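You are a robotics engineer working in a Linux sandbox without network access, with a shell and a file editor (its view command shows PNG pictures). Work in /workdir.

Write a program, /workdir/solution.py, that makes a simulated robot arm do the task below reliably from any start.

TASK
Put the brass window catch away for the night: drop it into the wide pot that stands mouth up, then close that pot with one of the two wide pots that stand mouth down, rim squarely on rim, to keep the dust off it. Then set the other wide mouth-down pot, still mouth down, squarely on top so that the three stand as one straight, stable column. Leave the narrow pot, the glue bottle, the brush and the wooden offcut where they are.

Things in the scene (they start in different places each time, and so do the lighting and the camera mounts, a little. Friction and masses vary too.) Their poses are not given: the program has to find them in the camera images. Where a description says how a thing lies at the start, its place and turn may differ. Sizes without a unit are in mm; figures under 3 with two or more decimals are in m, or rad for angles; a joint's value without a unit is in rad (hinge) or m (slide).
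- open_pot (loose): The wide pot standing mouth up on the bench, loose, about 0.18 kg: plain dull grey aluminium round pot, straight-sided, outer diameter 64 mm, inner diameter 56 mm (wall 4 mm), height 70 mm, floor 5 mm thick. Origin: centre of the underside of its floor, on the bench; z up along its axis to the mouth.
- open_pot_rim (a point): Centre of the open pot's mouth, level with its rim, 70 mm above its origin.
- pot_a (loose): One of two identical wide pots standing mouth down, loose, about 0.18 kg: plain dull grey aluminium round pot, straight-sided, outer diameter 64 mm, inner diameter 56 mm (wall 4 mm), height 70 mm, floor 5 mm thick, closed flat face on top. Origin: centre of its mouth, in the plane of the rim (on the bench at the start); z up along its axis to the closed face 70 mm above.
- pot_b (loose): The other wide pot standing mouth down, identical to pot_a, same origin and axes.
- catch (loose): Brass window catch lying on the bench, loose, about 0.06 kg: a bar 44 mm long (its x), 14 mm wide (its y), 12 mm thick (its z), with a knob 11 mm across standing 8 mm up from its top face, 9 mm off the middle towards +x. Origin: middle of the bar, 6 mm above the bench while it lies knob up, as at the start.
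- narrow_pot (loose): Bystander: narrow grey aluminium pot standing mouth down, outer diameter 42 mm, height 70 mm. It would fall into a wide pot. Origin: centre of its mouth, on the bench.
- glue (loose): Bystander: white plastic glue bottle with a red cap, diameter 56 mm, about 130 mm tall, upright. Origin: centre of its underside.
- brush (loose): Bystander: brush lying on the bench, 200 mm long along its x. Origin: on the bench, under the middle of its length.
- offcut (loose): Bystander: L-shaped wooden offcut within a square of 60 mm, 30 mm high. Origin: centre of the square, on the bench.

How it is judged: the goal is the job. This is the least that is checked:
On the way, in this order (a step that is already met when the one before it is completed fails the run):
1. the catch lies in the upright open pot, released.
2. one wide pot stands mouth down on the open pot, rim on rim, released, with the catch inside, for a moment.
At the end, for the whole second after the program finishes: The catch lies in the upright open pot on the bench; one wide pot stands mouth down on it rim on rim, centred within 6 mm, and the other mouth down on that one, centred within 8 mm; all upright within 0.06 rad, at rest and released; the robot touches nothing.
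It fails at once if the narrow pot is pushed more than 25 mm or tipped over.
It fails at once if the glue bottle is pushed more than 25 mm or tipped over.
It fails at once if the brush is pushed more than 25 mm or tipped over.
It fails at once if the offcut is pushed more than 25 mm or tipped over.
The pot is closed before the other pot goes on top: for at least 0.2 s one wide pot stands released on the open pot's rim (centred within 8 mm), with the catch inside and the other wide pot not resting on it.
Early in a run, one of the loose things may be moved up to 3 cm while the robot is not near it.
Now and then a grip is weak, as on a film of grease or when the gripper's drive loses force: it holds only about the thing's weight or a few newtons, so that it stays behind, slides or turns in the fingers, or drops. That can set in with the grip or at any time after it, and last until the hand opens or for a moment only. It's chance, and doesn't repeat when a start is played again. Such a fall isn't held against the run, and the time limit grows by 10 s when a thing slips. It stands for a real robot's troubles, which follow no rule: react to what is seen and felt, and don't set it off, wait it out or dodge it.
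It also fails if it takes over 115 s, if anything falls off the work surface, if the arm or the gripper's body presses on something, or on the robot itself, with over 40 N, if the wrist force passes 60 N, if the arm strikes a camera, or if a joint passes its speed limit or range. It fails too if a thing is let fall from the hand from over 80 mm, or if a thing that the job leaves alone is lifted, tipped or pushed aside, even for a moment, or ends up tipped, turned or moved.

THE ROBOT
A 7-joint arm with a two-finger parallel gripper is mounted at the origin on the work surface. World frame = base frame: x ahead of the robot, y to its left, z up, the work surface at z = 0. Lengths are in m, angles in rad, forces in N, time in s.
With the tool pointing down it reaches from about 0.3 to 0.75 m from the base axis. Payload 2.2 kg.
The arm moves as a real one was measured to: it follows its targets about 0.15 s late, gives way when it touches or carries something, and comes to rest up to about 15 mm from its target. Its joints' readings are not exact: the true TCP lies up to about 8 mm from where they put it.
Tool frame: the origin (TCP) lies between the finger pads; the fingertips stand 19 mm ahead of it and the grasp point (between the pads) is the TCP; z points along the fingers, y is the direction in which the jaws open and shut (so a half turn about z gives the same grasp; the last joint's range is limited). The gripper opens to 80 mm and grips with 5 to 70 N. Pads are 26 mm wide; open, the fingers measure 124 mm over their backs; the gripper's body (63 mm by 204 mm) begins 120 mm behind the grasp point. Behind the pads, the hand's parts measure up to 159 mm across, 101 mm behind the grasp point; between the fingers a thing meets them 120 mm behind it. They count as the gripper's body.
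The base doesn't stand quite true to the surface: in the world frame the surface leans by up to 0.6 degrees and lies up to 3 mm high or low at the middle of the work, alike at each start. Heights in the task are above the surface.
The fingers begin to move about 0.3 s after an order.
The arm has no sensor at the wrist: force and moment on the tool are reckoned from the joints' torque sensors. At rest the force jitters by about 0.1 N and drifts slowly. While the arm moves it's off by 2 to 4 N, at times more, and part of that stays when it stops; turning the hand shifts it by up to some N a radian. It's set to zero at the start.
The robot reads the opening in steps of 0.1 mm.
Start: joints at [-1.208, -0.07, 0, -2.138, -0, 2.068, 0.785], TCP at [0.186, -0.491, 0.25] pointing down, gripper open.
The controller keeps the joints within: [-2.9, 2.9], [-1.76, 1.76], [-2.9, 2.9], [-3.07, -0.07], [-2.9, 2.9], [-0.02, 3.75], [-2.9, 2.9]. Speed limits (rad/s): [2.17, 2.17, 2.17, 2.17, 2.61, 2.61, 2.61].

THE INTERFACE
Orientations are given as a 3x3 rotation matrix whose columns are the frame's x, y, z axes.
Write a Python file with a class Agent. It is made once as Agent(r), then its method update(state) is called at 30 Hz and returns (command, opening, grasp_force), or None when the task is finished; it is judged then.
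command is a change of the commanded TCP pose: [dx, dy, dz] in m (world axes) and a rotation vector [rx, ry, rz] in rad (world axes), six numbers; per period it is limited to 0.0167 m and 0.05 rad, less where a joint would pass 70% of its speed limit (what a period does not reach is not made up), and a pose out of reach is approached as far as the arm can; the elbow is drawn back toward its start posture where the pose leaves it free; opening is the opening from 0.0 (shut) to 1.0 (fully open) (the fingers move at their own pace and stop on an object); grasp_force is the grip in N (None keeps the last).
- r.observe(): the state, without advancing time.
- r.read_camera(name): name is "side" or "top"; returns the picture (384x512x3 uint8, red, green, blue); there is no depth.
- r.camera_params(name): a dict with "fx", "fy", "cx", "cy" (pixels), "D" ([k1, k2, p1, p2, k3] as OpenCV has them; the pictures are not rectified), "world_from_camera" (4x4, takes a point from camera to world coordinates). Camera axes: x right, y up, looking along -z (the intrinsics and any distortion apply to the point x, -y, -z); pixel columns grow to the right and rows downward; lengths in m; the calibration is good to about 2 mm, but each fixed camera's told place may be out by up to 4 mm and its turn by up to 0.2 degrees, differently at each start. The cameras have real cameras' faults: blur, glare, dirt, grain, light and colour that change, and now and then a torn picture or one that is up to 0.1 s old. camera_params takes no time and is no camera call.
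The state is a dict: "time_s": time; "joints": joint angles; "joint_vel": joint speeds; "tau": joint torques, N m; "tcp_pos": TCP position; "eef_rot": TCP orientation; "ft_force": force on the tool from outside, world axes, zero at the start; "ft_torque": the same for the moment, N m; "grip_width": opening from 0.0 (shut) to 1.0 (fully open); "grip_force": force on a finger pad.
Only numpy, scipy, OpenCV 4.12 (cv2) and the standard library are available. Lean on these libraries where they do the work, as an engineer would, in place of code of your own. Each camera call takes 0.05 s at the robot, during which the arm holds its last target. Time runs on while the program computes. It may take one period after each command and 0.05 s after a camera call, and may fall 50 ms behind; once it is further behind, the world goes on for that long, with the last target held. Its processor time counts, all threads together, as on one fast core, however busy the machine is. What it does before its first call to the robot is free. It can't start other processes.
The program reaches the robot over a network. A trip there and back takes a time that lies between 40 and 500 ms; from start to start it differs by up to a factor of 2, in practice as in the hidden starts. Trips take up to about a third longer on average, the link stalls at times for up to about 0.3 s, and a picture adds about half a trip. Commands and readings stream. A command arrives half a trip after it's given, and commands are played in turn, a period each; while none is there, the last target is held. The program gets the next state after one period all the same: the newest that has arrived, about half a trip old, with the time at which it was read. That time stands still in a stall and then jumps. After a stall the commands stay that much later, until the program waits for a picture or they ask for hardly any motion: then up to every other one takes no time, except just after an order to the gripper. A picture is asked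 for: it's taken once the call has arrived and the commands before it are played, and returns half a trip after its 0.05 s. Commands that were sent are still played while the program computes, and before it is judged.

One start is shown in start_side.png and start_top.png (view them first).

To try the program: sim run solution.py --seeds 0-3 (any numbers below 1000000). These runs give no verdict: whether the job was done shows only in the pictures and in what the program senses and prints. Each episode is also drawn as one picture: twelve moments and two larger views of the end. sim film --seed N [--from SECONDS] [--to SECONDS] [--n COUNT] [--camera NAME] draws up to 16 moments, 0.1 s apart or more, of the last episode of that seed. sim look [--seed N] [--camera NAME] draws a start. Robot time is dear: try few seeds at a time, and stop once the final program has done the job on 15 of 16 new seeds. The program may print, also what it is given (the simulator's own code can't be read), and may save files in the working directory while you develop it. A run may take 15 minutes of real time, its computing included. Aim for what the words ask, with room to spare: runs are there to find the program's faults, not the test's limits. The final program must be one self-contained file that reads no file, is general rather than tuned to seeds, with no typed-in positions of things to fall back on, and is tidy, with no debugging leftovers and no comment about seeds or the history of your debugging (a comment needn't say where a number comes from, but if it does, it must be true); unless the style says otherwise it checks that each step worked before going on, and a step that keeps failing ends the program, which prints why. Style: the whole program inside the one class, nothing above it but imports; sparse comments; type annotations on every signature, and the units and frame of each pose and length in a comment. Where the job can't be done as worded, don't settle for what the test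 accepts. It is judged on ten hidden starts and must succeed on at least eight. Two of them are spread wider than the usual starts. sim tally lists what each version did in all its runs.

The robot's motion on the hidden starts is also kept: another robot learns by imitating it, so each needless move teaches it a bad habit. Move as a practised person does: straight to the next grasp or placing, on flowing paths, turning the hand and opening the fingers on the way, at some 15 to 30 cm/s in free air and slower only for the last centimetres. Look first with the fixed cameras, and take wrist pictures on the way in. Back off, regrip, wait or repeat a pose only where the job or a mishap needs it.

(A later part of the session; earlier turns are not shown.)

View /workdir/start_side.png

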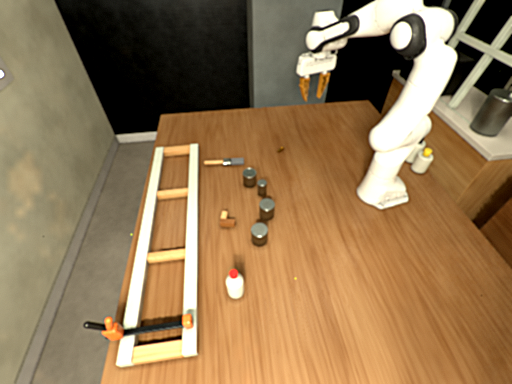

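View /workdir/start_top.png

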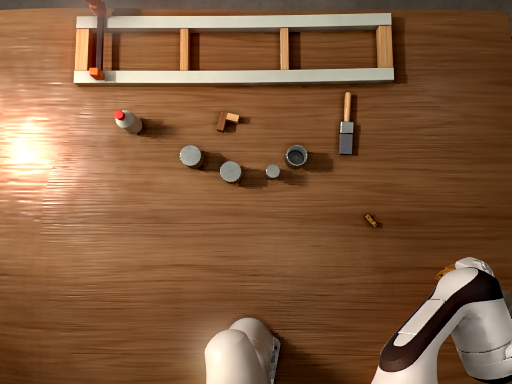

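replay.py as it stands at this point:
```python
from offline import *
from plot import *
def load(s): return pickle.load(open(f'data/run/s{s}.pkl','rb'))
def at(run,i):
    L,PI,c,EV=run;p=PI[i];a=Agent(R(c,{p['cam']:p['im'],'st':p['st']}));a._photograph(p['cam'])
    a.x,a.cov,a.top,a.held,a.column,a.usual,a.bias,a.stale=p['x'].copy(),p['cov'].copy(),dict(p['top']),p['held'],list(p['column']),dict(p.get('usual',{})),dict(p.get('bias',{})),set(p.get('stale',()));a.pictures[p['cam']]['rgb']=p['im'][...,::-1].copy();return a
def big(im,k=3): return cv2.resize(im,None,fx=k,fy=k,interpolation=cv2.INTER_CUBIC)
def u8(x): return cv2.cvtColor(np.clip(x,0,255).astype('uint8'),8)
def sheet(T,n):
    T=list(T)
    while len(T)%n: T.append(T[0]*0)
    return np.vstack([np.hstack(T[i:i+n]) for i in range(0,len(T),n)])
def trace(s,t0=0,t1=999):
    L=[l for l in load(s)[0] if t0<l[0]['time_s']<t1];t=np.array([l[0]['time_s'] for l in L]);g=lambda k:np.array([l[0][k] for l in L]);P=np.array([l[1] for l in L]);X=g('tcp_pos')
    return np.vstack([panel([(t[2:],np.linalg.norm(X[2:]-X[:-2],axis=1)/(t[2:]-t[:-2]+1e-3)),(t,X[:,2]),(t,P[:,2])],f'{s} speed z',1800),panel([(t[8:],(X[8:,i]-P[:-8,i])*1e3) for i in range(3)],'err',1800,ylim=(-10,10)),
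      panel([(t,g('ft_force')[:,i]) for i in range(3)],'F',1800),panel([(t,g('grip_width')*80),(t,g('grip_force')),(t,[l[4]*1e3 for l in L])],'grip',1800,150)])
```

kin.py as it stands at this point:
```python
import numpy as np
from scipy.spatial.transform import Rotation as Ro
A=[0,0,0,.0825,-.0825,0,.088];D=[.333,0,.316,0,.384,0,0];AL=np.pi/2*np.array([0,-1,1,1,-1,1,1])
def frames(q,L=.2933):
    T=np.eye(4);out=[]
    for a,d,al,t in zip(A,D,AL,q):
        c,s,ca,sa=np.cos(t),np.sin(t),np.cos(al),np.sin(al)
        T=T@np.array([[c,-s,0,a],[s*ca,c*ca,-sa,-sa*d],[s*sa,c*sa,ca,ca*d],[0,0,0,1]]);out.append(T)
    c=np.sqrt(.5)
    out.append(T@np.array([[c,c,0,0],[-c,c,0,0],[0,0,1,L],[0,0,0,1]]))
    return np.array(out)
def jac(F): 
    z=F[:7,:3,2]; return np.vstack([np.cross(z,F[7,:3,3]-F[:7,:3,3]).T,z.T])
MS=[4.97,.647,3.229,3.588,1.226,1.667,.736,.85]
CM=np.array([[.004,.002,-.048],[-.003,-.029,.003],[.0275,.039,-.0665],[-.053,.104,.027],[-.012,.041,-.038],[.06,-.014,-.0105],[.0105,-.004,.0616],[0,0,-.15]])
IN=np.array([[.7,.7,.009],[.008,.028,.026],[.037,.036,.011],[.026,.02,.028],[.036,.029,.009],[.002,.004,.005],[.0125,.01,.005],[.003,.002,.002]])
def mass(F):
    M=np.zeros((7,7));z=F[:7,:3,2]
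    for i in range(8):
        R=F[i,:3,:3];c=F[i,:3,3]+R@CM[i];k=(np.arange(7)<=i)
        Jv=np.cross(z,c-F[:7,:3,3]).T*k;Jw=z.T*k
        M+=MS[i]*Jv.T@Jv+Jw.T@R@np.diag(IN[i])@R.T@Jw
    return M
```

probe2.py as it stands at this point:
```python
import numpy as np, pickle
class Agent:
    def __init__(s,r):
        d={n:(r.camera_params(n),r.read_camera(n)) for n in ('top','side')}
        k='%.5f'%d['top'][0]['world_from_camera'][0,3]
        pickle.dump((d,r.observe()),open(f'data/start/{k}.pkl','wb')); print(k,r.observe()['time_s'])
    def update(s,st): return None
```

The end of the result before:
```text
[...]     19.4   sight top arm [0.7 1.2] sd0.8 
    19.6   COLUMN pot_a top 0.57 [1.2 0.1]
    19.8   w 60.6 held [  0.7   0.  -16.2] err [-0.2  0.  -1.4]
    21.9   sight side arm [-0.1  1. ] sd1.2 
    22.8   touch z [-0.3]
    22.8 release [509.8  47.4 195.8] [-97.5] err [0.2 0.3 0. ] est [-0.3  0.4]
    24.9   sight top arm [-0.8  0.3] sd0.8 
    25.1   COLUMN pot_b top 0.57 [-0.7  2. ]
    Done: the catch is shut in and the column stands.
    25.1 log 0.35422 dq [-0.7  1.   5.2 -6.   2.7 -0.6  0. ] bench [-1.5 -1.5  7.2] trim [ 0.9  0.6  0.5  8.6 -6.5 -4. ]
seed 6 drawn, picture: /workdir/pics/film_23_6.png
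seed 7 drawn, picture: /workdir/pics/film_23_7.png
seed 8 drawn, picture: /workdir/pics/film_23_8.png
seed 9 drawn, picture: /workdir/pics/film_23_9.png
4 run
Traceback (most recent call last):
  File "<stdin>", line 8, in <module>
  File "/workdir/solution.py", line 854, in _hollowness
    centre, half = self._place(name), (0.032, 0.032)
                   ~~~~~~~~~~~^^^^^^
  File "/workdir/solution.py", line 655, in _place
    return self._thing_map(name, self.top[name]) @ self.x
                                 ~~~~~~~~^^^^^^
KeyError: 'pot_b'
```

```bash
cd /workdir; cat > sd.py <<'E'
from replay import *
import sys
T=[]
for s in map(int,sys.argv[1:]):
    L,PI,c,EV=load(s)
    for p in PI:
        if p['cam']=='side' and p['held'] in ('pot_a','pot_b'):
            t0=p['st']['time_s'];M=[l for l in L if t0<l[0]['time_s']<t0+3.2];t=np.array([l[0]['time_s'] for l in M]);P=np.array([l[1] for l in M]);X=np.array([l[0]['tcp_pos'] for l in M]);g=P[22,:3]
            T.append(panel([(t,(X[:,i]-g[i])*(1e3 if i<2 else 200)) for i in range(3)]+[(t,np.array([l[0]['ft_force'][2]/2 for l in M])),(t,np.array([l[0]['grip_width']*20-16 for l in M])),(t,np.array([(l[2][0]-g[0])*1e3 for l in M])),(t,np.array([(l[2][1]-g[1])*1e3 for l in M]))],str(s),450,260,(-6,8)))
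cv2.imwrite('/tmp/a.png',sheet(T,4))
E
python3 sd.py 2 3 4 5 6 7 8 9
cat > looktest.py <<'E'
from replay import *
sc=list(scenes());_,C,p0=sc[0];o=[];inp=[]
for s in range(64):
    a=Agent(R(C,dict(p0,top=cv2.imread(f'data/look/top_{s}.png')[...,::-1].copy(),side=p0['side']*0+100)))
    for c in a.CAMERAS: a._photograph(c)
    f=[n for n in ("glue", "open_pot", *a.COVERS, "narrow_pot") if not a._find(n)]
    if set(f)-{'glue'}: o.append(f'{s}:{f}');continue
    m=a._score('top','catch',np.r_[.53,0,.011],a.WORK_HALF);i,j=np.nonzero(m==ni.maximum_filter(m,31));v=np.sort(m[i,j])[::-1]
    h=max(("open_pot", *a.COVERS), key=a._hollowness);a.x[a.slot['open_pot']]=a.x[a.slot[h]]
    o.append('%d:%.2f/%.2f%s%s n%.2f'%(s,v[0],v[1],f or '',' INPOT' if a._catch_in_pot() else '',a._sightings('narrow_pot',.01)['top'][1]))
print(*o,sep='  ')
E
python3 looktest.py
```

View /tmp/a.png

```text
0:0.12/0.03 n0.80  1:0.20/0.05 n0.79  2:0.29/0.29 n0.70  3:0.28/0.12 n0.79  4:0.38/0.14 n0.81  5:0.26/0.03 n0.79  6:0.27/0.19 n0.67  7:0.34/0.07 n0.80  8:0.30/0.17 n0.77  9:0.11/0.09 n0.62  10:0.25/0.10 n0.82  11:['pot_b']  12:0.26/0.11 n0.72  13:0.20/0.15['glue'] n0.71  14:0.16/0.14 n0.68  15:0.26/0.24 n0.79  16:0.27/0.24 n0.76  17:0.25/0.07 n0.79  18:0.09/0.08 n0.65  19:0.29/0.10 n0.79  20:0.23/0.09 n0.79  21:0.30/0.11 n0.80  22:0.28/0.14 n0.77  23:0.25/0.17 n0.80  24:0.36/0.25 n0.74  25:0.25/0.11 n0.77  26:0.23/0.07 n0.77  27:0.25/0.06 n0.80  28:0.36/0.05 n0.80  29:0.34/0.15 n0.81  30:0.32/0.31 n0.72  31:0.18/0.14 n0.70  32:0.28/0.08 n0.79  33:0.31/0.27 n0.78  34:0.22/0.18 n0.75  35:0.34/0.06 n0.81  36:0.29/0.05 n0.81  37:0.09/0.08 n0.77  38:0.31/0.23 n0.75  39:0.21/0.04 n0.79  40:0.28/0.05 n0.78  41:0.20/0.02 n0.82  42:0.34/0.12 n0.79  43:0.28/0.22 n0.77  44:0.24/0.05 n0.82  45:0.22/0.09 n0.78  46:0.32/0.14 n0.77  47:0.24/0.23 n0.69  48:0.18/0.09 n0.75  49:0.35/0.14 n0.76  50:0.31/0.15 n0.80  51:0.33/0.20 n0.79  52:0.29/0.07 n0.80  53:0.29/0.10 n0.79  54:0.17/0.06 n0.69  55:0.28/0.14 n0.81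  56:0.18/0.11 n0.69  57:0.34/0.13 n0.80  58:0.26/0.10 n0.77  59:0.24/0.09 n0.82  60:0.32/0.20 n0.78  61:0.36/0.11 n0.75  62:0.28/0.04 n0.83  63:0.32/0.12 n0.77
```

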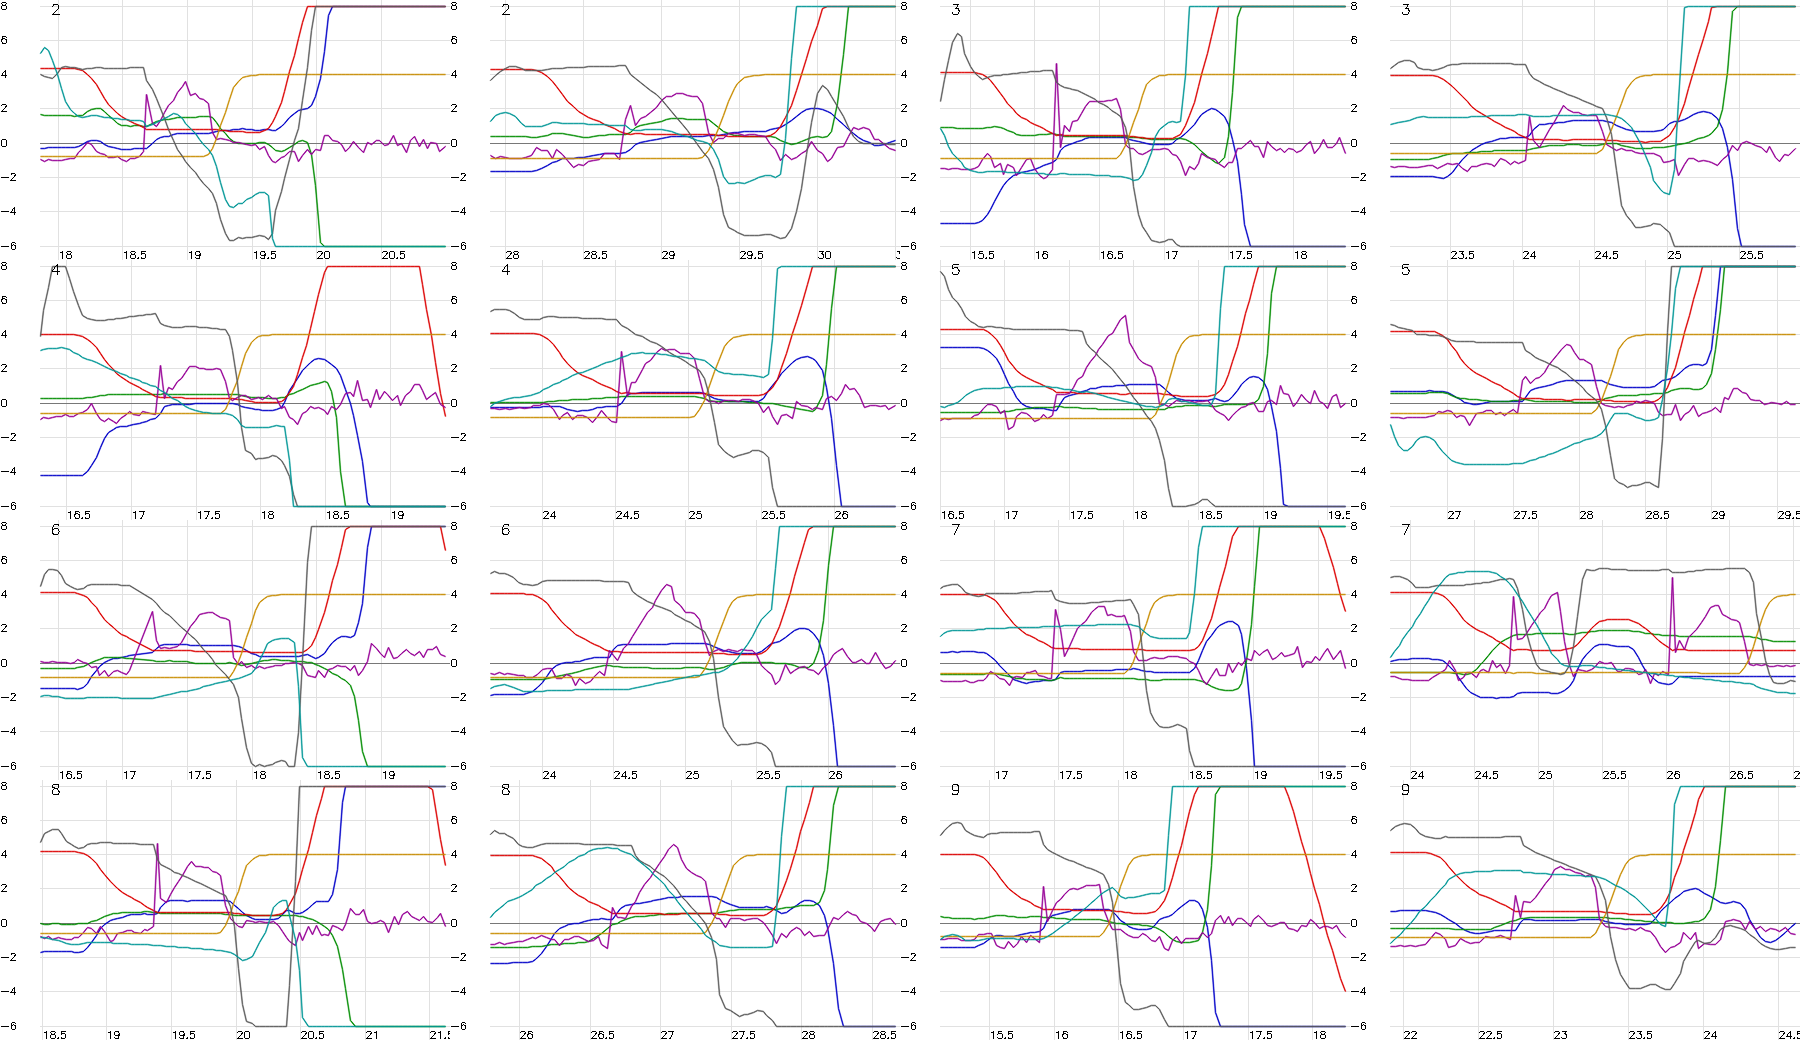

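```bash
cd /workdir; cat > looktest2.py <<'E'
from replay import *
sc=list(scenes());_,C,p0=sc[0];o=[];T=[]
for s in range(64):
    im=cv2.imread(f'data/look/top_{s}.png')
    a=Agent(R(C,dict(p0,top=im[...,::-1].copy(),side=p0['side']*0+100)))
    for c in a.CAMERAS: a._photograph(c)
    a.pictures['top']['rgb']=im
    f=[n for n in ("glue", "open_pot", *a.COVERS, "narrow_pot") if not a._find(n)]
    c=np.r_[.53,0,.011];m=a._score('top','catch',c,a.WORK_HALF);G=a._grid(c,a.WORK_HALF);i,j=np.nonzero(m==ni.maximum_filter(m,31));k=np.argsort(-m[i,j])[:2];v=m[i,j][k]
    t=np.hstack([big(a._view('top','rgb',G[i[q],j[q]],(.04,.04)),2) for q in k]);cv2.putText(t,'%d %.2f %.2f x%.2f'%(s,*v,G[i[k[1]],0,0]),(0,10),0,.4,(0,255,0));T.append((v[0]-v[1],t))
T.sort(key=lambda x:x[0]);cv2.imwrite('/tmp/a.png',big(sheet([t for _,t in T[:32]],8),1.4))
E
python3 looktest2.py
```

View /tmp/a.png

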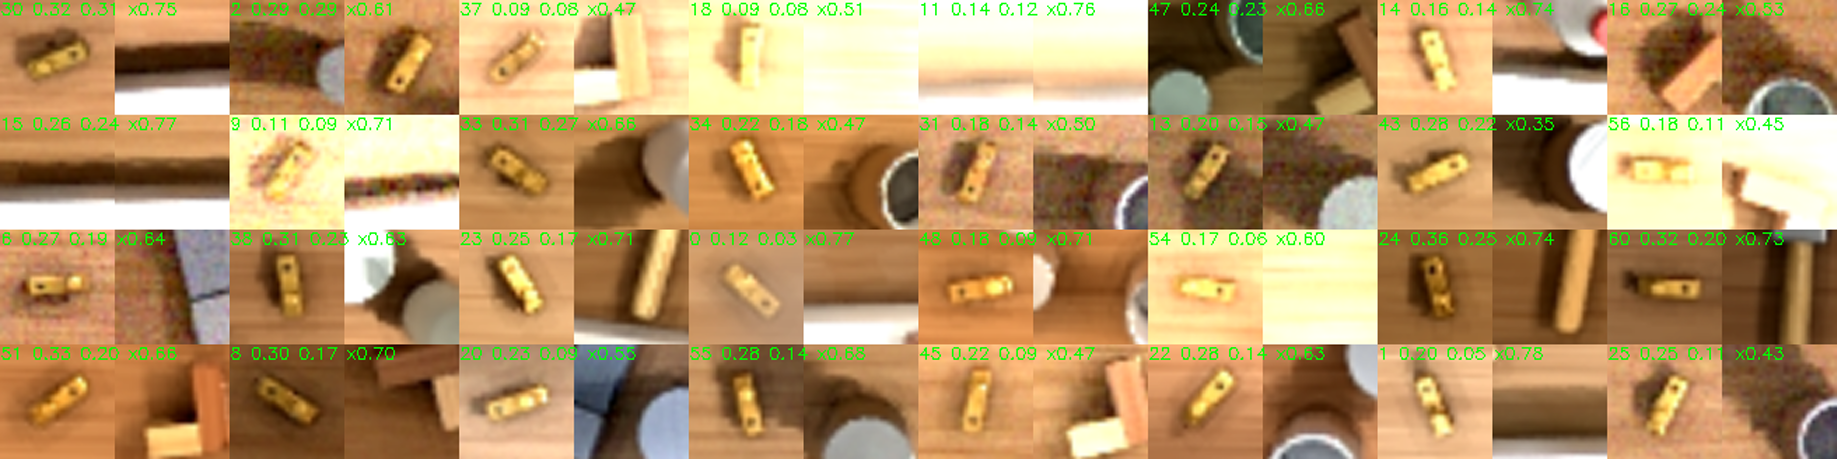

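```bash
cd /workdir; (for s in $(seq 64 99); do f=$(sim look --seed $s --camera top| sed 's/picture: //'); mv $f data/look/top_$s.png; done)
cat > catchfeat.py <<'E'
from replay import *
sc=list(scenes());_,C,p0=sc[0];c=np.r_[.53,0,.011]
A=Agent(R(C,p0));G=A._grid(c,A.WORK_HALF)
def ratios(pic,off=10):
    small = cv2.resize(pic, None, fx=0.25, fy=0.25, interpolation=cv2.INTER_AREA)
    bench = cv2.resize(cv2.medianBlur(small, 13), pic.shape[1::-1]).astype(np.float32)
    return cv2.split(cv2.log((cv2.GaussianBlur(pic.astype(np.float32), (0, 0), 0.8)+off)/(bench+off)))
def feat(r,g,b,p=1,cap=1.,k=1): return (np.clip(g-b-k*np.maximum(r-g,0),0,.6)*np.minimum(np.exp(g)/cap,1)**p).astype('f')
def kern(yaw):
    l=A._grid(np.zeros(3),(.036,.036))@Ro.from_euler('z',yaw).as_matrix();u,v=l[...,0]*1e3,l[...,1]*1e3
    def box(u0,v0,hu,hv): k=np.clip((hu-abs(u-u0))/2+.5,0,1)*np.clip((hv-abs(v-v0))/2+.5,0,1);return (k/k.sum()).astype('f')
    return [box(*b) for b in ((0,0,22,7),(0,15,22,5),(0,-15,22,5),(31,0,4,7),(-31,0,4,7))]
from kin import Ro
KK=[kern(y) for y in AN]
def score(a,cam,f,mode):
    a.pictures[cam]={'brass':f}
    if mode==0: return a._score(cam,'catch',c,a.WORK_HALF)
    P=a._view(cam,'brass',c,np.add(a.WORK_HALF,.036));o=[]
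    for ks in KK: o.append(cv2.matchTemplate(P,ks[0]-mode[0]*(ks[1]+ks[2])-mode[1]*(ks[3]+ks[4]),cv2.TM_CCORR))
    return np.max(o,0)
if __name__=='__main__':
  ims=[cv2.imread(f'data/look/top_{s}.png')[...,::-1].copy() for s in range(100)];RT=[ratios(i) for i in ims];lab=[];T=[]
  for s,r in enumerate(RT):
    m=score(A,'top',feat(*r,p=2,cap=.9),(.4,.4));q=G[np.unravel_index(m.argmax(),m.shape)];lab.append(q);A.pictures['top']['rgb']=ims[s][...,::-1].copy();T.append(big(A._view('top','rgb',q,(.04,.04)),2))
  cv2.imwrite('/tmp/a.png',sheet(T,20));np.save('data/lab.npy',lab)
  side=[]
  for s,cc,p in sc+[(s,load(s)[2],dict(top=load(s)[1][0]['im'],side=load(s)[1][1]['im'],st=p0['st'])) for s in (2,3,6,8)]:
    a=Agent(R(cc,p));a._survey()
    if 'side' in a._sightings('catch',.01): side.append((a,ratios(p['side']),a._place('catch'),cv2.resize(a._in_view('side',G[::3,::3],'catch',.01).astype('f'),G.shape[1::-1])))
  def ev(m,q): n=np.linalg.norm(G-q,axis=-1);return m[n<.012].max()/m[n>.04].max()
  for kw in (dict(p=0),dict(p=1),dict(p=2,cap=.9),dict(p=2,cap=.7),dict(p=2,cap=.9,k=2),dict(p=1,k=2)):
    for mode in (0,(.4,.4)):
        r=np.array([ev(score(A,'top',feat(*RT[s],**kw),mode),lab[s]) for s in range(100)]);o=np.argsort(r)[:7]
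        print(kw,mode,o,r[o],'med %.1f'%np.median(r),'side',np.sort([ev(score(a,'side',feat(*x,**kw),mode)*v,q) for a,x,q,v in side])[:9])
E
python3 catchfeat.py
```

View /tmp/a.png

```text
{'p': 0} 0 [74 16 86 47 65 87 11] [0.41 0.51 0.79 0.8  0.82 0.84 0.86] med 2.4 side [0.04 0.25 0.82 1.55 1.6  1.87 2.23 2.44 2.65]
{'p': 0} (0.4, 0.4) [74 16 65 86 37 47 87] [0.44 0.55 0.76 0.83 0.85 0.86 0.9 ] med 2.6 side [0.02 0.36 0.83 1.45 1.53 1.75 2.13 2.55 2.65]
{'p': 1} 0 [11 16 74 76 18 65 37] [0.85 0.91 0.96 0.96 1.02 1.08 1.16] med 4.3 side [0.05 0.46 0.83 1.41 1.62 2.13 2.21 2.32 2.45]
{'p': 1} (0.4, 0.4) [16 74 65 76 37 11 87] [0.92 1.02 1.03 1.06 1.11 1.19 1.33] med 5.2 side [0.02 0.47 0.81 1.4  1.52 2.12 2.13 2.13 2.14]
{'p': 2, 'cap': 0.9} 0 [11 76 18 74 16  9 87] [0.85 0.94 1.05 1.08 1.11 1.24 1.27] med 5.2 side [0.04 0.43 0.88 1.44 1.53 2.06 2.24 2.26 2.42]
{'p': 2, 'cap': 0.9} (0.4, 0.4) [76 74 11 16 37 65 87] [1.   1.   1.16 1.21 1.23 1.28 1.3 ] med 6.5 side [0.02 0.44 0.86 1.42 1.43 1.86 1.95 2.17 2.99]
{'p': 2, 'cap': 0.7} 0 [16 11 37 76 74 65 18] [0.8  0.86 0.91 0.94 1.01 1.02 1.11] med 4.3 side [0.04 0.6  0.83 1.55 1.76 2.   2.23 2.75 3.08]
{'p': 2, 'cap': 0.7} (0.4, 0.4) [37 16 76 65 74 11 87] [0.87 0.87 0.97 0.99 1.06 1.13 1.33] med 5.2 side [0.02 0.61 0.83 1.53 1.63 2.13 2.23 2.7  2.85]
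{'p': 2, 'cap': 0.9, 'k': 2} 0 [ 9 18 11 76 74 65 56] [0.64 0.73 0.77 0.95 1.08 1.18 1.23] med 6.1 side [0.05 0.39 0.8  1.36 1.43 1.94 2.31 2.52 3.05]
{'p': 2, 'cap': 0.9, 'k': 2} (0.4, 0.4) [ 9 74 18 76 56 65 87] [0.71 0.91 1.02 1.04 1.19 1.2  1.29] med 7.1 side [0.02 0.39 0.77 1.35 1.46 1.74 2.24 2.61 2.96]
{'p': 1, 'k': 2} 0 [ 9 18 11 74 65 76 16] [0.61 0.71 0.77 0.93 0.96 0.98 1.03] med 5.5 side [0.05 0.41 0.75 1.32 1.5  2.09 2.27 2.41 2.97]
{'p': 1, 'k': 2} (0.4, 0.4) [ 9 74 65 18 16 76 56] [0.68 0.89 0.97 0.99 1.06 1.1  1.13] med 6.5 side [0.02 0.41 0.72 1.32 1.56 1.87 2.2  2.47 3.03]
```

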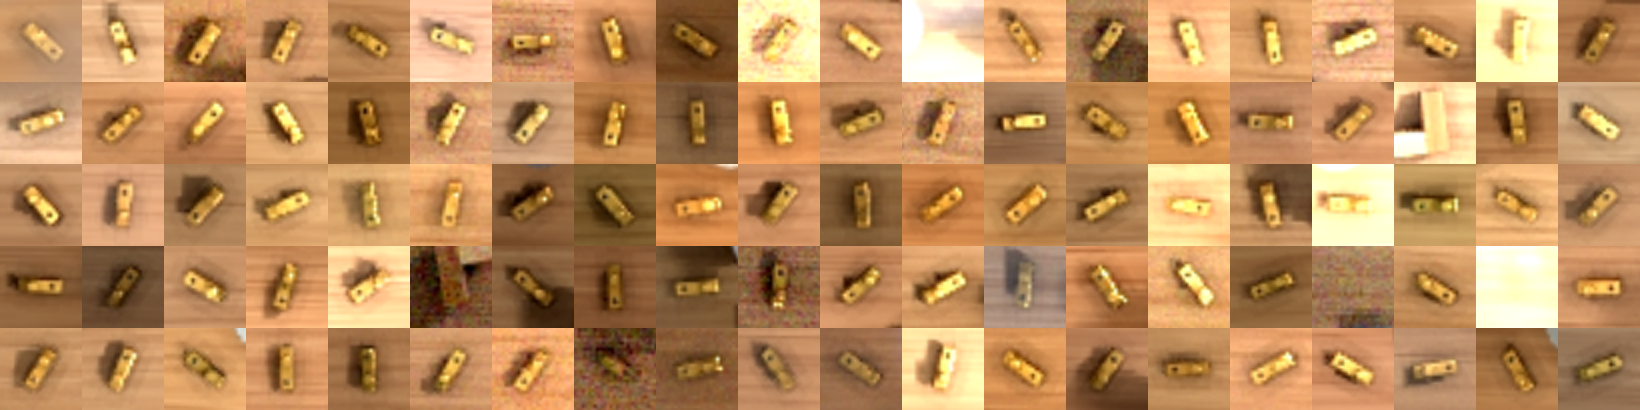

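```bash
cd /workdir; cat > probe2.py <<'E'
import numpy as np, pickle
class Agent:
    def __init__(s,r):
        c={n:r.camera_params(n) for n in ('top','side')};st=r.observe()
        d=[{n:r.read_camera(n) for n in c} for i in range(4)]
        k='%.5f'%c['top']['world_from_camera'][0,3]
        pickle.dump((c,d,st),open(f'data/start/{k}.pkl','wb')); print(k,r.observe()['time_s'])
    def update(s,st): return None
E
for s in 37 65 74 76 78 87; do sim run probe2.py --seeds $s > /tmp/o; k=$(grep -A1 printed /tmp/o | tail -1 | awk '{print $1}'); mv data/start/$k.pkl data/start/m$s.pkl; done
python3 - <<'E'
from replay import *
rows=[]
for s in (37,65,74,76,78,87):
    c,d,st=pickle.load(open(f'data/start/m{s}.pkl','rb'));m=lambda n:np.mean([x[n] for x in d],0).astype('uint8')
    rows.append(np.hstack([rect(c['top'],d[0]['top'],.011),rect(c['top'],m('top'),.011),rect(c['side'],d[0]['side'],.011)]))
cv2.imwrite('/tmp/a.png',big(np.vstack(rows)[...,::-1],1.2))
E
```

View /tmp/a.png

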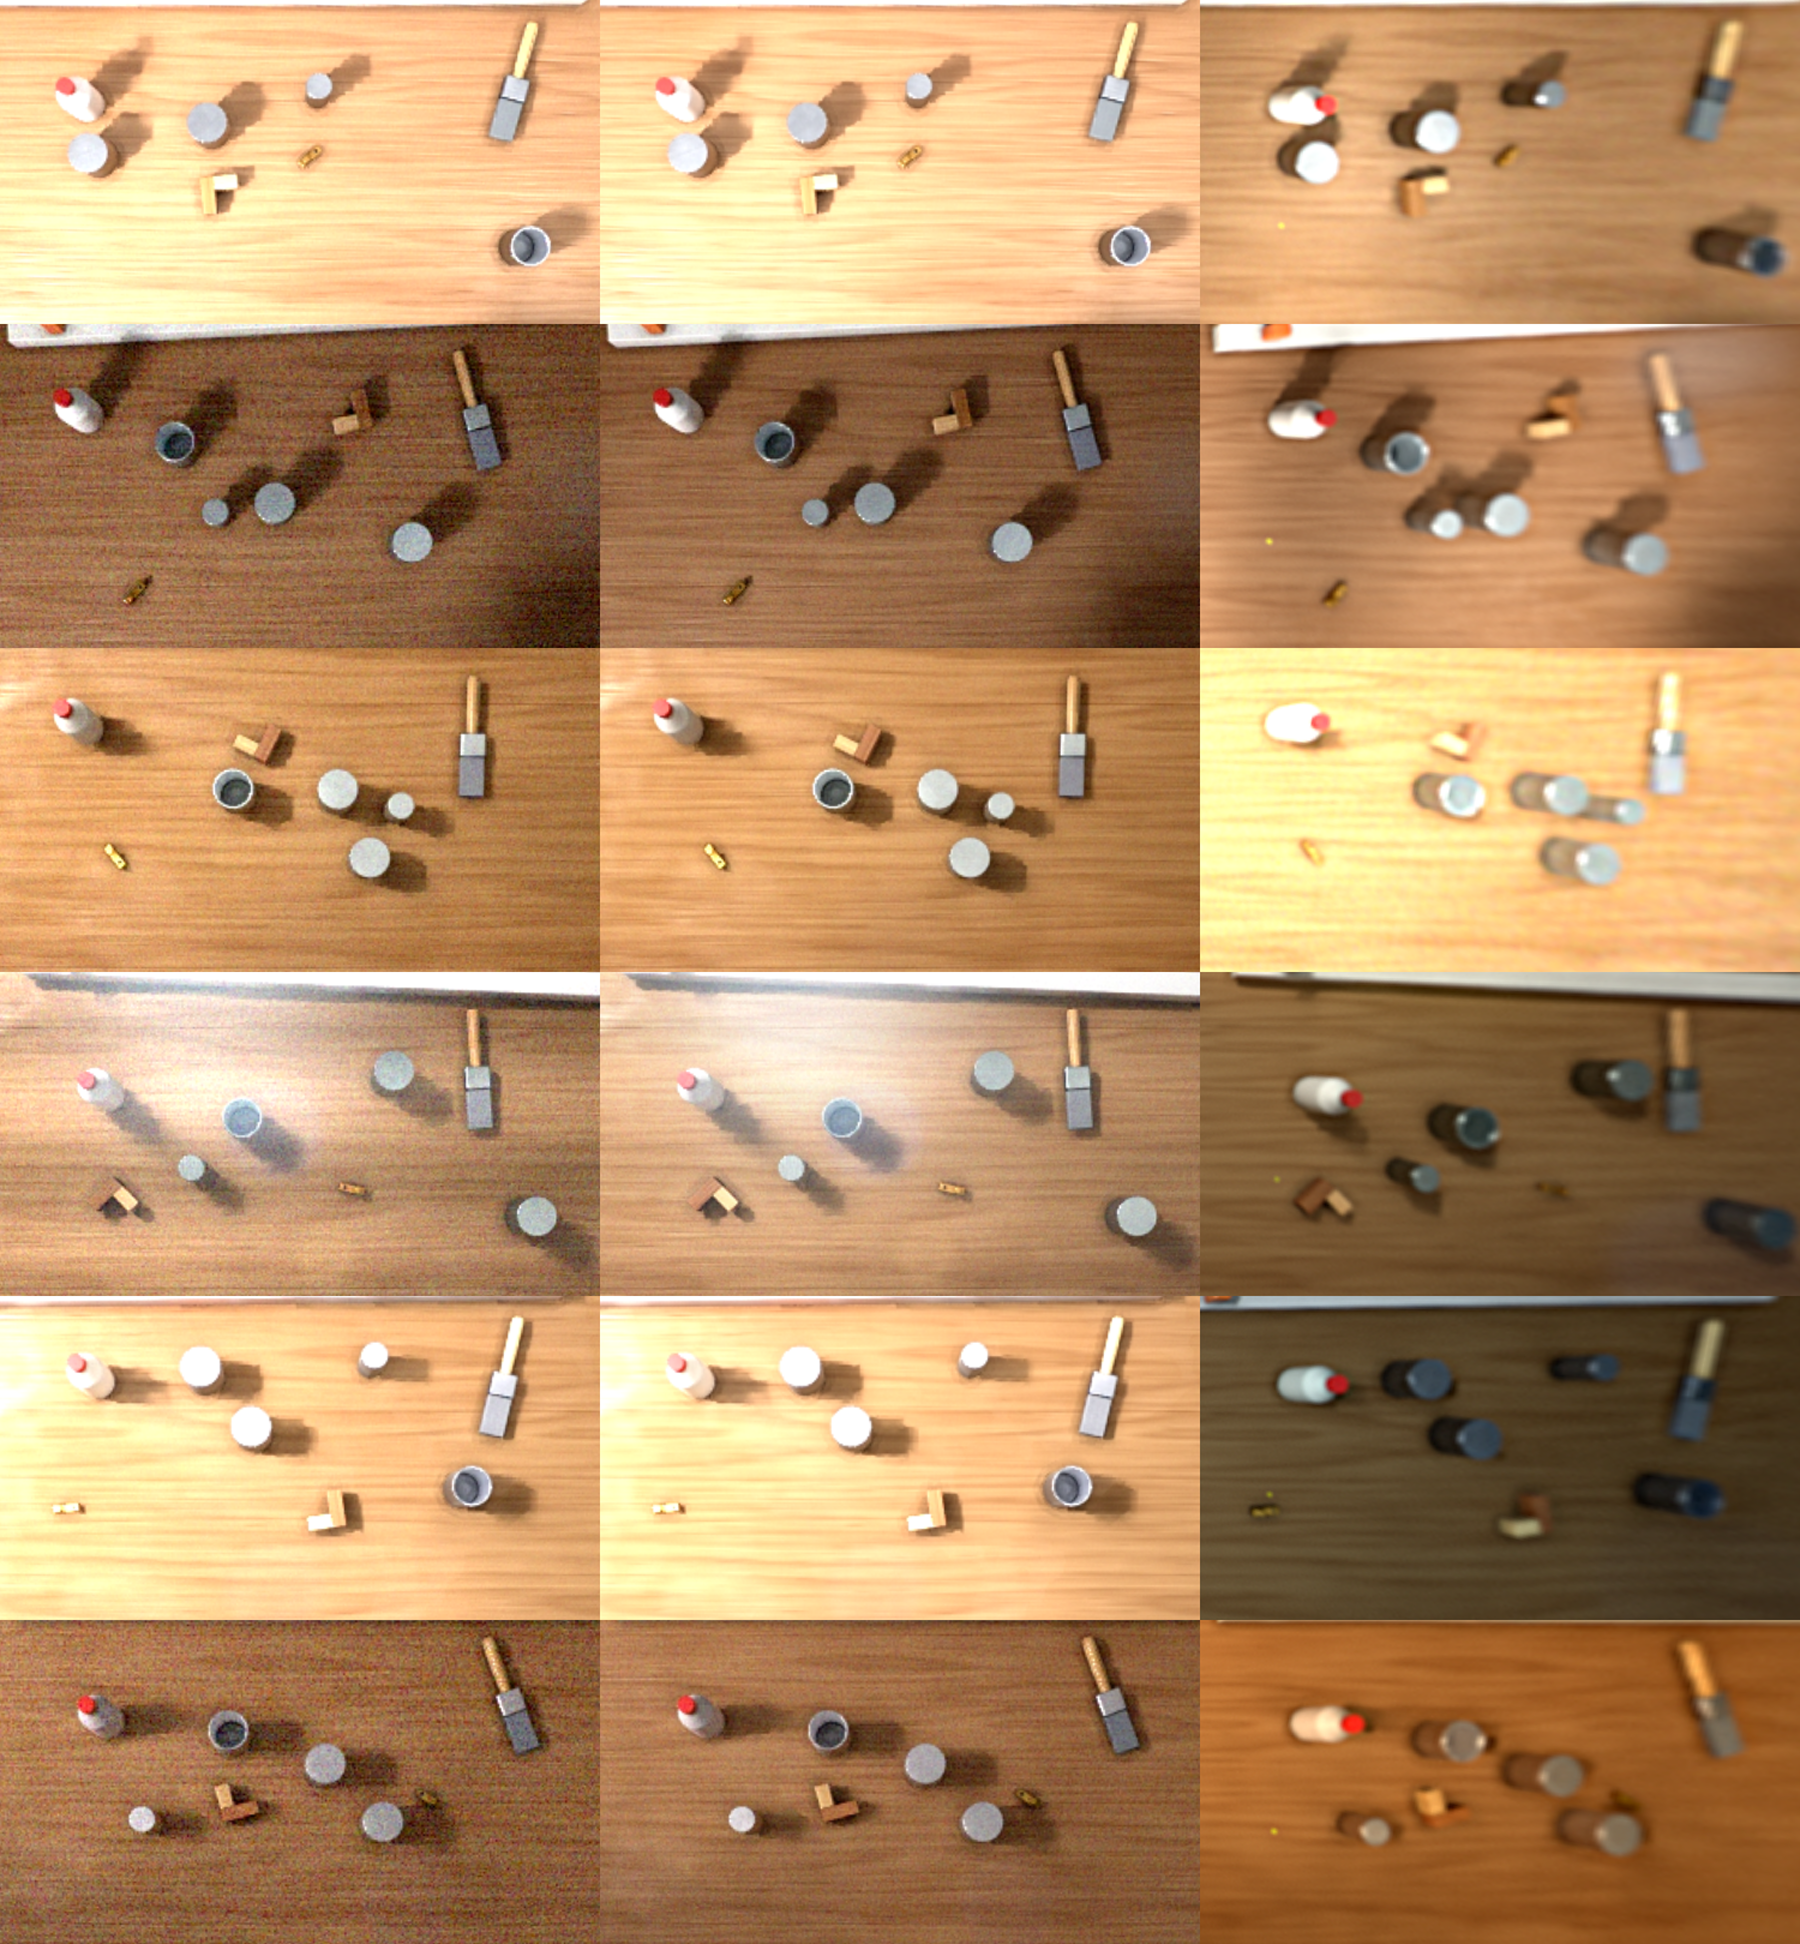

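```bash
cd /workdir; (for s in $(seq 24 99); do f=$(sim look --seed $s --camera side| sed 's/picture: //'); mv $f data/look/side_$s.png; done)
cat > train.py <<'E'
from catchfeat import *
from scipy.optimize import minimize
from scipy.special import logsumexp
from multiprocessing import Pool
cv2.setNumThreads(1)
lab=np.load('data/lab.npy')
def pix(c,q): return proj(c,np.array(q))
PG={n:proj(C[n],G) for n in C}
def near(n,u): return G[np.unravel_index(np.linalg.norm(PG[n]-u,axis=-1).argmin(),G.shape[:2])]
cal={s:cc for s,cc,p in sc};cal.update({s:pickle.load(open(f'data/start/m{s}.pkl','rb'))[0] for s in (37,65,76,78)})
for s,(u,v) in {37:(310,157),65:(137,591-324),76:(352,1189-972),78:(66,1508-1296)}.items(): lab[s]=near('top',pix(cal[s]['top'],(.8-v/1.2*S,.48-u/1.2*S,.011)))
lab[11]=near('top',pix(cal[11]['top'],(.576,.033,.011)))
def feats(pic):
    r,g,b=ratios(pic);R_,G_,B_=np.exp(r),np.exp(g),np.exp(b);n=np.maximum(G_,1)
    return np.dstack([np.clip((G_-B_)/n,-.1,.4),np.clip((R_-G_)/n,-.1,.4),np.minimum(abs(g-cv2.GaussianBlur(g,(0,0),1.5)),.08),np.minimum(abs(g),.4)]).astype('f')
def kern2(yaw):
    local=np.abs(A._grid(np.zeros(3),(.036,.036))@Ro.from_euler('z',yaw).as_matrix());o=np.maximum(local[...,0]-.022,local[...,1]-.007)
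    bar=np.clip(.5-o/S,0,1);band=np.clip(2.5-abs(o-.009)/S,0,1);return (bar/bar.sum()).astype('f'),(band/band.sum()).astype('f')
K2=[kern2(y) for y in AN]
def loadim(n,s): return cv2.imread(f'data/look/{n}_{s}.png')[...,::-1].copy()
def cands(arg):
    n,s,w,rad=arg;im=loadim(n,s);A.pictures[n]={'f':feats(im),'rgb':im[...,::-1].copy()};P=A._view(n,'f',c,np.add(A.WORK_HALF,.036));w=w.astype('f')
    two=np.dstack([P@w[:4],P@w[4:]]);M=np.array([cv2.matchTemplate(two,np.dstack(k),cv2.TM_CCORR) for k in K2]);m=M.max(0);d=np.linalg.norm(G-lab[s],axis=-1)
    p=np.unravel_index(np.where(d<rad,m,-1e9).argmax(),m.shape);d=np.linalg.norm(G-G[p],axis=-1)
    i,j=np.nonzero((m==ni.maximum_filter(m,11))&(d>.035));k=np.argsort(-m[i,j])[:25]
    def fv(i,j): return np.concatenate([np.tensordot(k,P[i:i+37,j:j+37],2) for k in K2[M[:,i,j].argmax()]])
    t=big(A._view(n,'rgb',G[p],(.04,.04)),2);y=-np.angle(np.fft.fft(M[:,p[0],p[1]])[1])/2;e=np.array([np.sin(y),np.cos(y)])
    for q in (-1,1): cv2.line(t,np.rint(40.5+q*24*e).astype(int),np.rint(40.5+q*40*e).astype(int),(0,255,0))
    return fv(*p),np.array([fv(a,b) for a,b in zip(i[k],j[k])]),t
if __name__=='__main__':
  out=[]
  for n,rad in (('top',.007),('side',.05)):
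    w=np.array([1,-1,0,0,-1,1,0,0.])*30;neg=[np.zeros((0,8))]*100
    for it in range(5):
        with Pool(4) as pl: r=pl.map(cands,[(n,s,w,rad) for s in range(100)])
        neg=[np.vstack([a,x[1]]) for a,x in zip(neg,r)];mg=np.array([x[0]@w-(x[1]@w).max() for x in r]);o=np.argsort(mg)[:12];print(n,w,o,mg[o],np.median(mg))
        def fit(S_):
            def loss(w):
                l=np.array([logsumexp(np.r_[0,(neg[s]-r[s][0])@w+2]) for s in S_]);return (l if n=='top' else -np.log(np.exp(-l)+.05)).sum()+3e-4*w@w
            return minimize(loss,w).x
        if it<4: w=fit(range(100))
    print(' held-out wrong',[s for f in range(4) for v in [fit([s for s in range(100) if s%4!=f])] for s in range(f,100,4) if r[s][0]@v<(neg[s]@v).max()])
    print(' pos',np.percentile([x[0]@w for x in r],[0,3,10,25,50,90]),'neg',np.percentile([(x[1]@w).max() for x in r],[10,50,90,97,100]))
    out.append(sheet([x[2] for x in r],20))
  cv2.imwrite('/tmp/a.png',np.vstack(out))
E
time OPENBLAS_NUM_THREADS=1 python3 train.py
```

View /tmp/a.png

```text
top [ 30. -30.   0.   0. -30.  30.   0.   0.] [78 76 37 11  9 18 56 65 74 72 69  0] [-3.   -1.72 -1.52 -0.54  0.23  0.23  0.4   0.51  0.66  0.69  1.    1.33] 4.6449619880877435
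top [ 52.93  -5.43 135.99   4.06 -16.43  52.48 -15.64 -23.53] [78 76  9 11 65 72 74 56  0 18 16 54] [-0.55  1.26  1.43  1.54  1.62  2.26  2.78  3.    3.51  3.54  3.59  4.47] 8.267159427210878
top [ 70.66  -9.57 129.24   3.75 -22.25  54.85 -17.96 -33.76] [78 11 76 65  9 72 74 16  6 18  0 87] [-0.95  0.62  2.31  2.95  3.01  3.27  4.58  5.38  5.67  5.84  5.98  6.23] 11.597307140143142
top [ 76.33 -13.04 131.34   4.03 -25.82  58.22 -21.42 -34.1 ] [78 11 76 65  9 72 74 16 18  6  0 87] [-1.29  0.74  2.19  3.12  3.35  3.52  5.04  5.91  6.11  6.28  6.63  6.8 ] 12.812504231328003
top [ 79.72 -14.87 133.27   4.02 -28.11  60.1  -22.82 -34.34] [78 11 76 65  9 72 74 16 18  6  0 87] [-1.48  0.73  2.14  3.21  3.55  3.69  5.3   6.23  6.29  6.63  7.03  7.13] 13.45526416555246
 held-out wrong [78, 11]
 pos [ 6.2  15.19 18.69 20.6  24.37 28.05] neg [ 7.42 10.26 14.83 16.16 24.31]
side [ 30. -30.   0.   0. -30.  30.   0.   0.] [98 79 68  4 24 66 42 82 63 90 58 75] [-4.41 -3.58 -3.24 -2.84 -2.14 -2.12 -2.04 -1.97 -1.62 -1.51 -1.42 -1.37] 2.5698560988530517
side [ 96.5  -10.64  34.58  19.88 -34.32   3.84 -10.14 -34.82] [24 98  4 90 82 13 68 75  1 58 42  7] [-11.2  -11.01 -10.77 -10.41  -8.18  -3.41  -3.17  -2.79  -0.89   3.08   3.41   3.47] 13.501983497381218
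side [100.23   1.    31.97  24.07 -42.26 -12.27 -26.7  -52.34] [24 90 98  4 82 13 75 68  1 79 42 58] [-11.91 -11.08 -11.03 -10.49  -8.28  -5.19  -4.16  -4.12   1.65   2.47   2.82   4.05] 13.440858460741445
side [109.1   -2.86  28.03  23.12 -29.06 -11.78 -19.98 -47.52] [ 4 98 24 90 82 13 75 68  1 79 42  7] [-12.82 -12.6  -12.19 -11.64  -9.85  -5.91  -3.81  -3.74  -0.92   3.47   3.76   4.45] 14.644865933452898
side [114.87  -3.25  29.33  23.87 -30.25 -12.   -20.67 -48.81] [ 4 98 24 90 82 13 75 68  1 79 42 63] [-13.61 -13.35 -12.8  -12.2  -10.39  -6.13  -3.95  -3.87  -1.14   3.76   4.     4.6 ] 15.384825634992998
 held-out wrong [4, 24, 68, 1, 13, 58, 82, 90, 98, 75]
 pos [ 5.16 13.86 16.85 23.59 30.22 37.64] neg [ 9.14 14.18 23.03 26.59 36.49]

real	2m0.555s
user	4m20.201s
sys	0m5.096s
```

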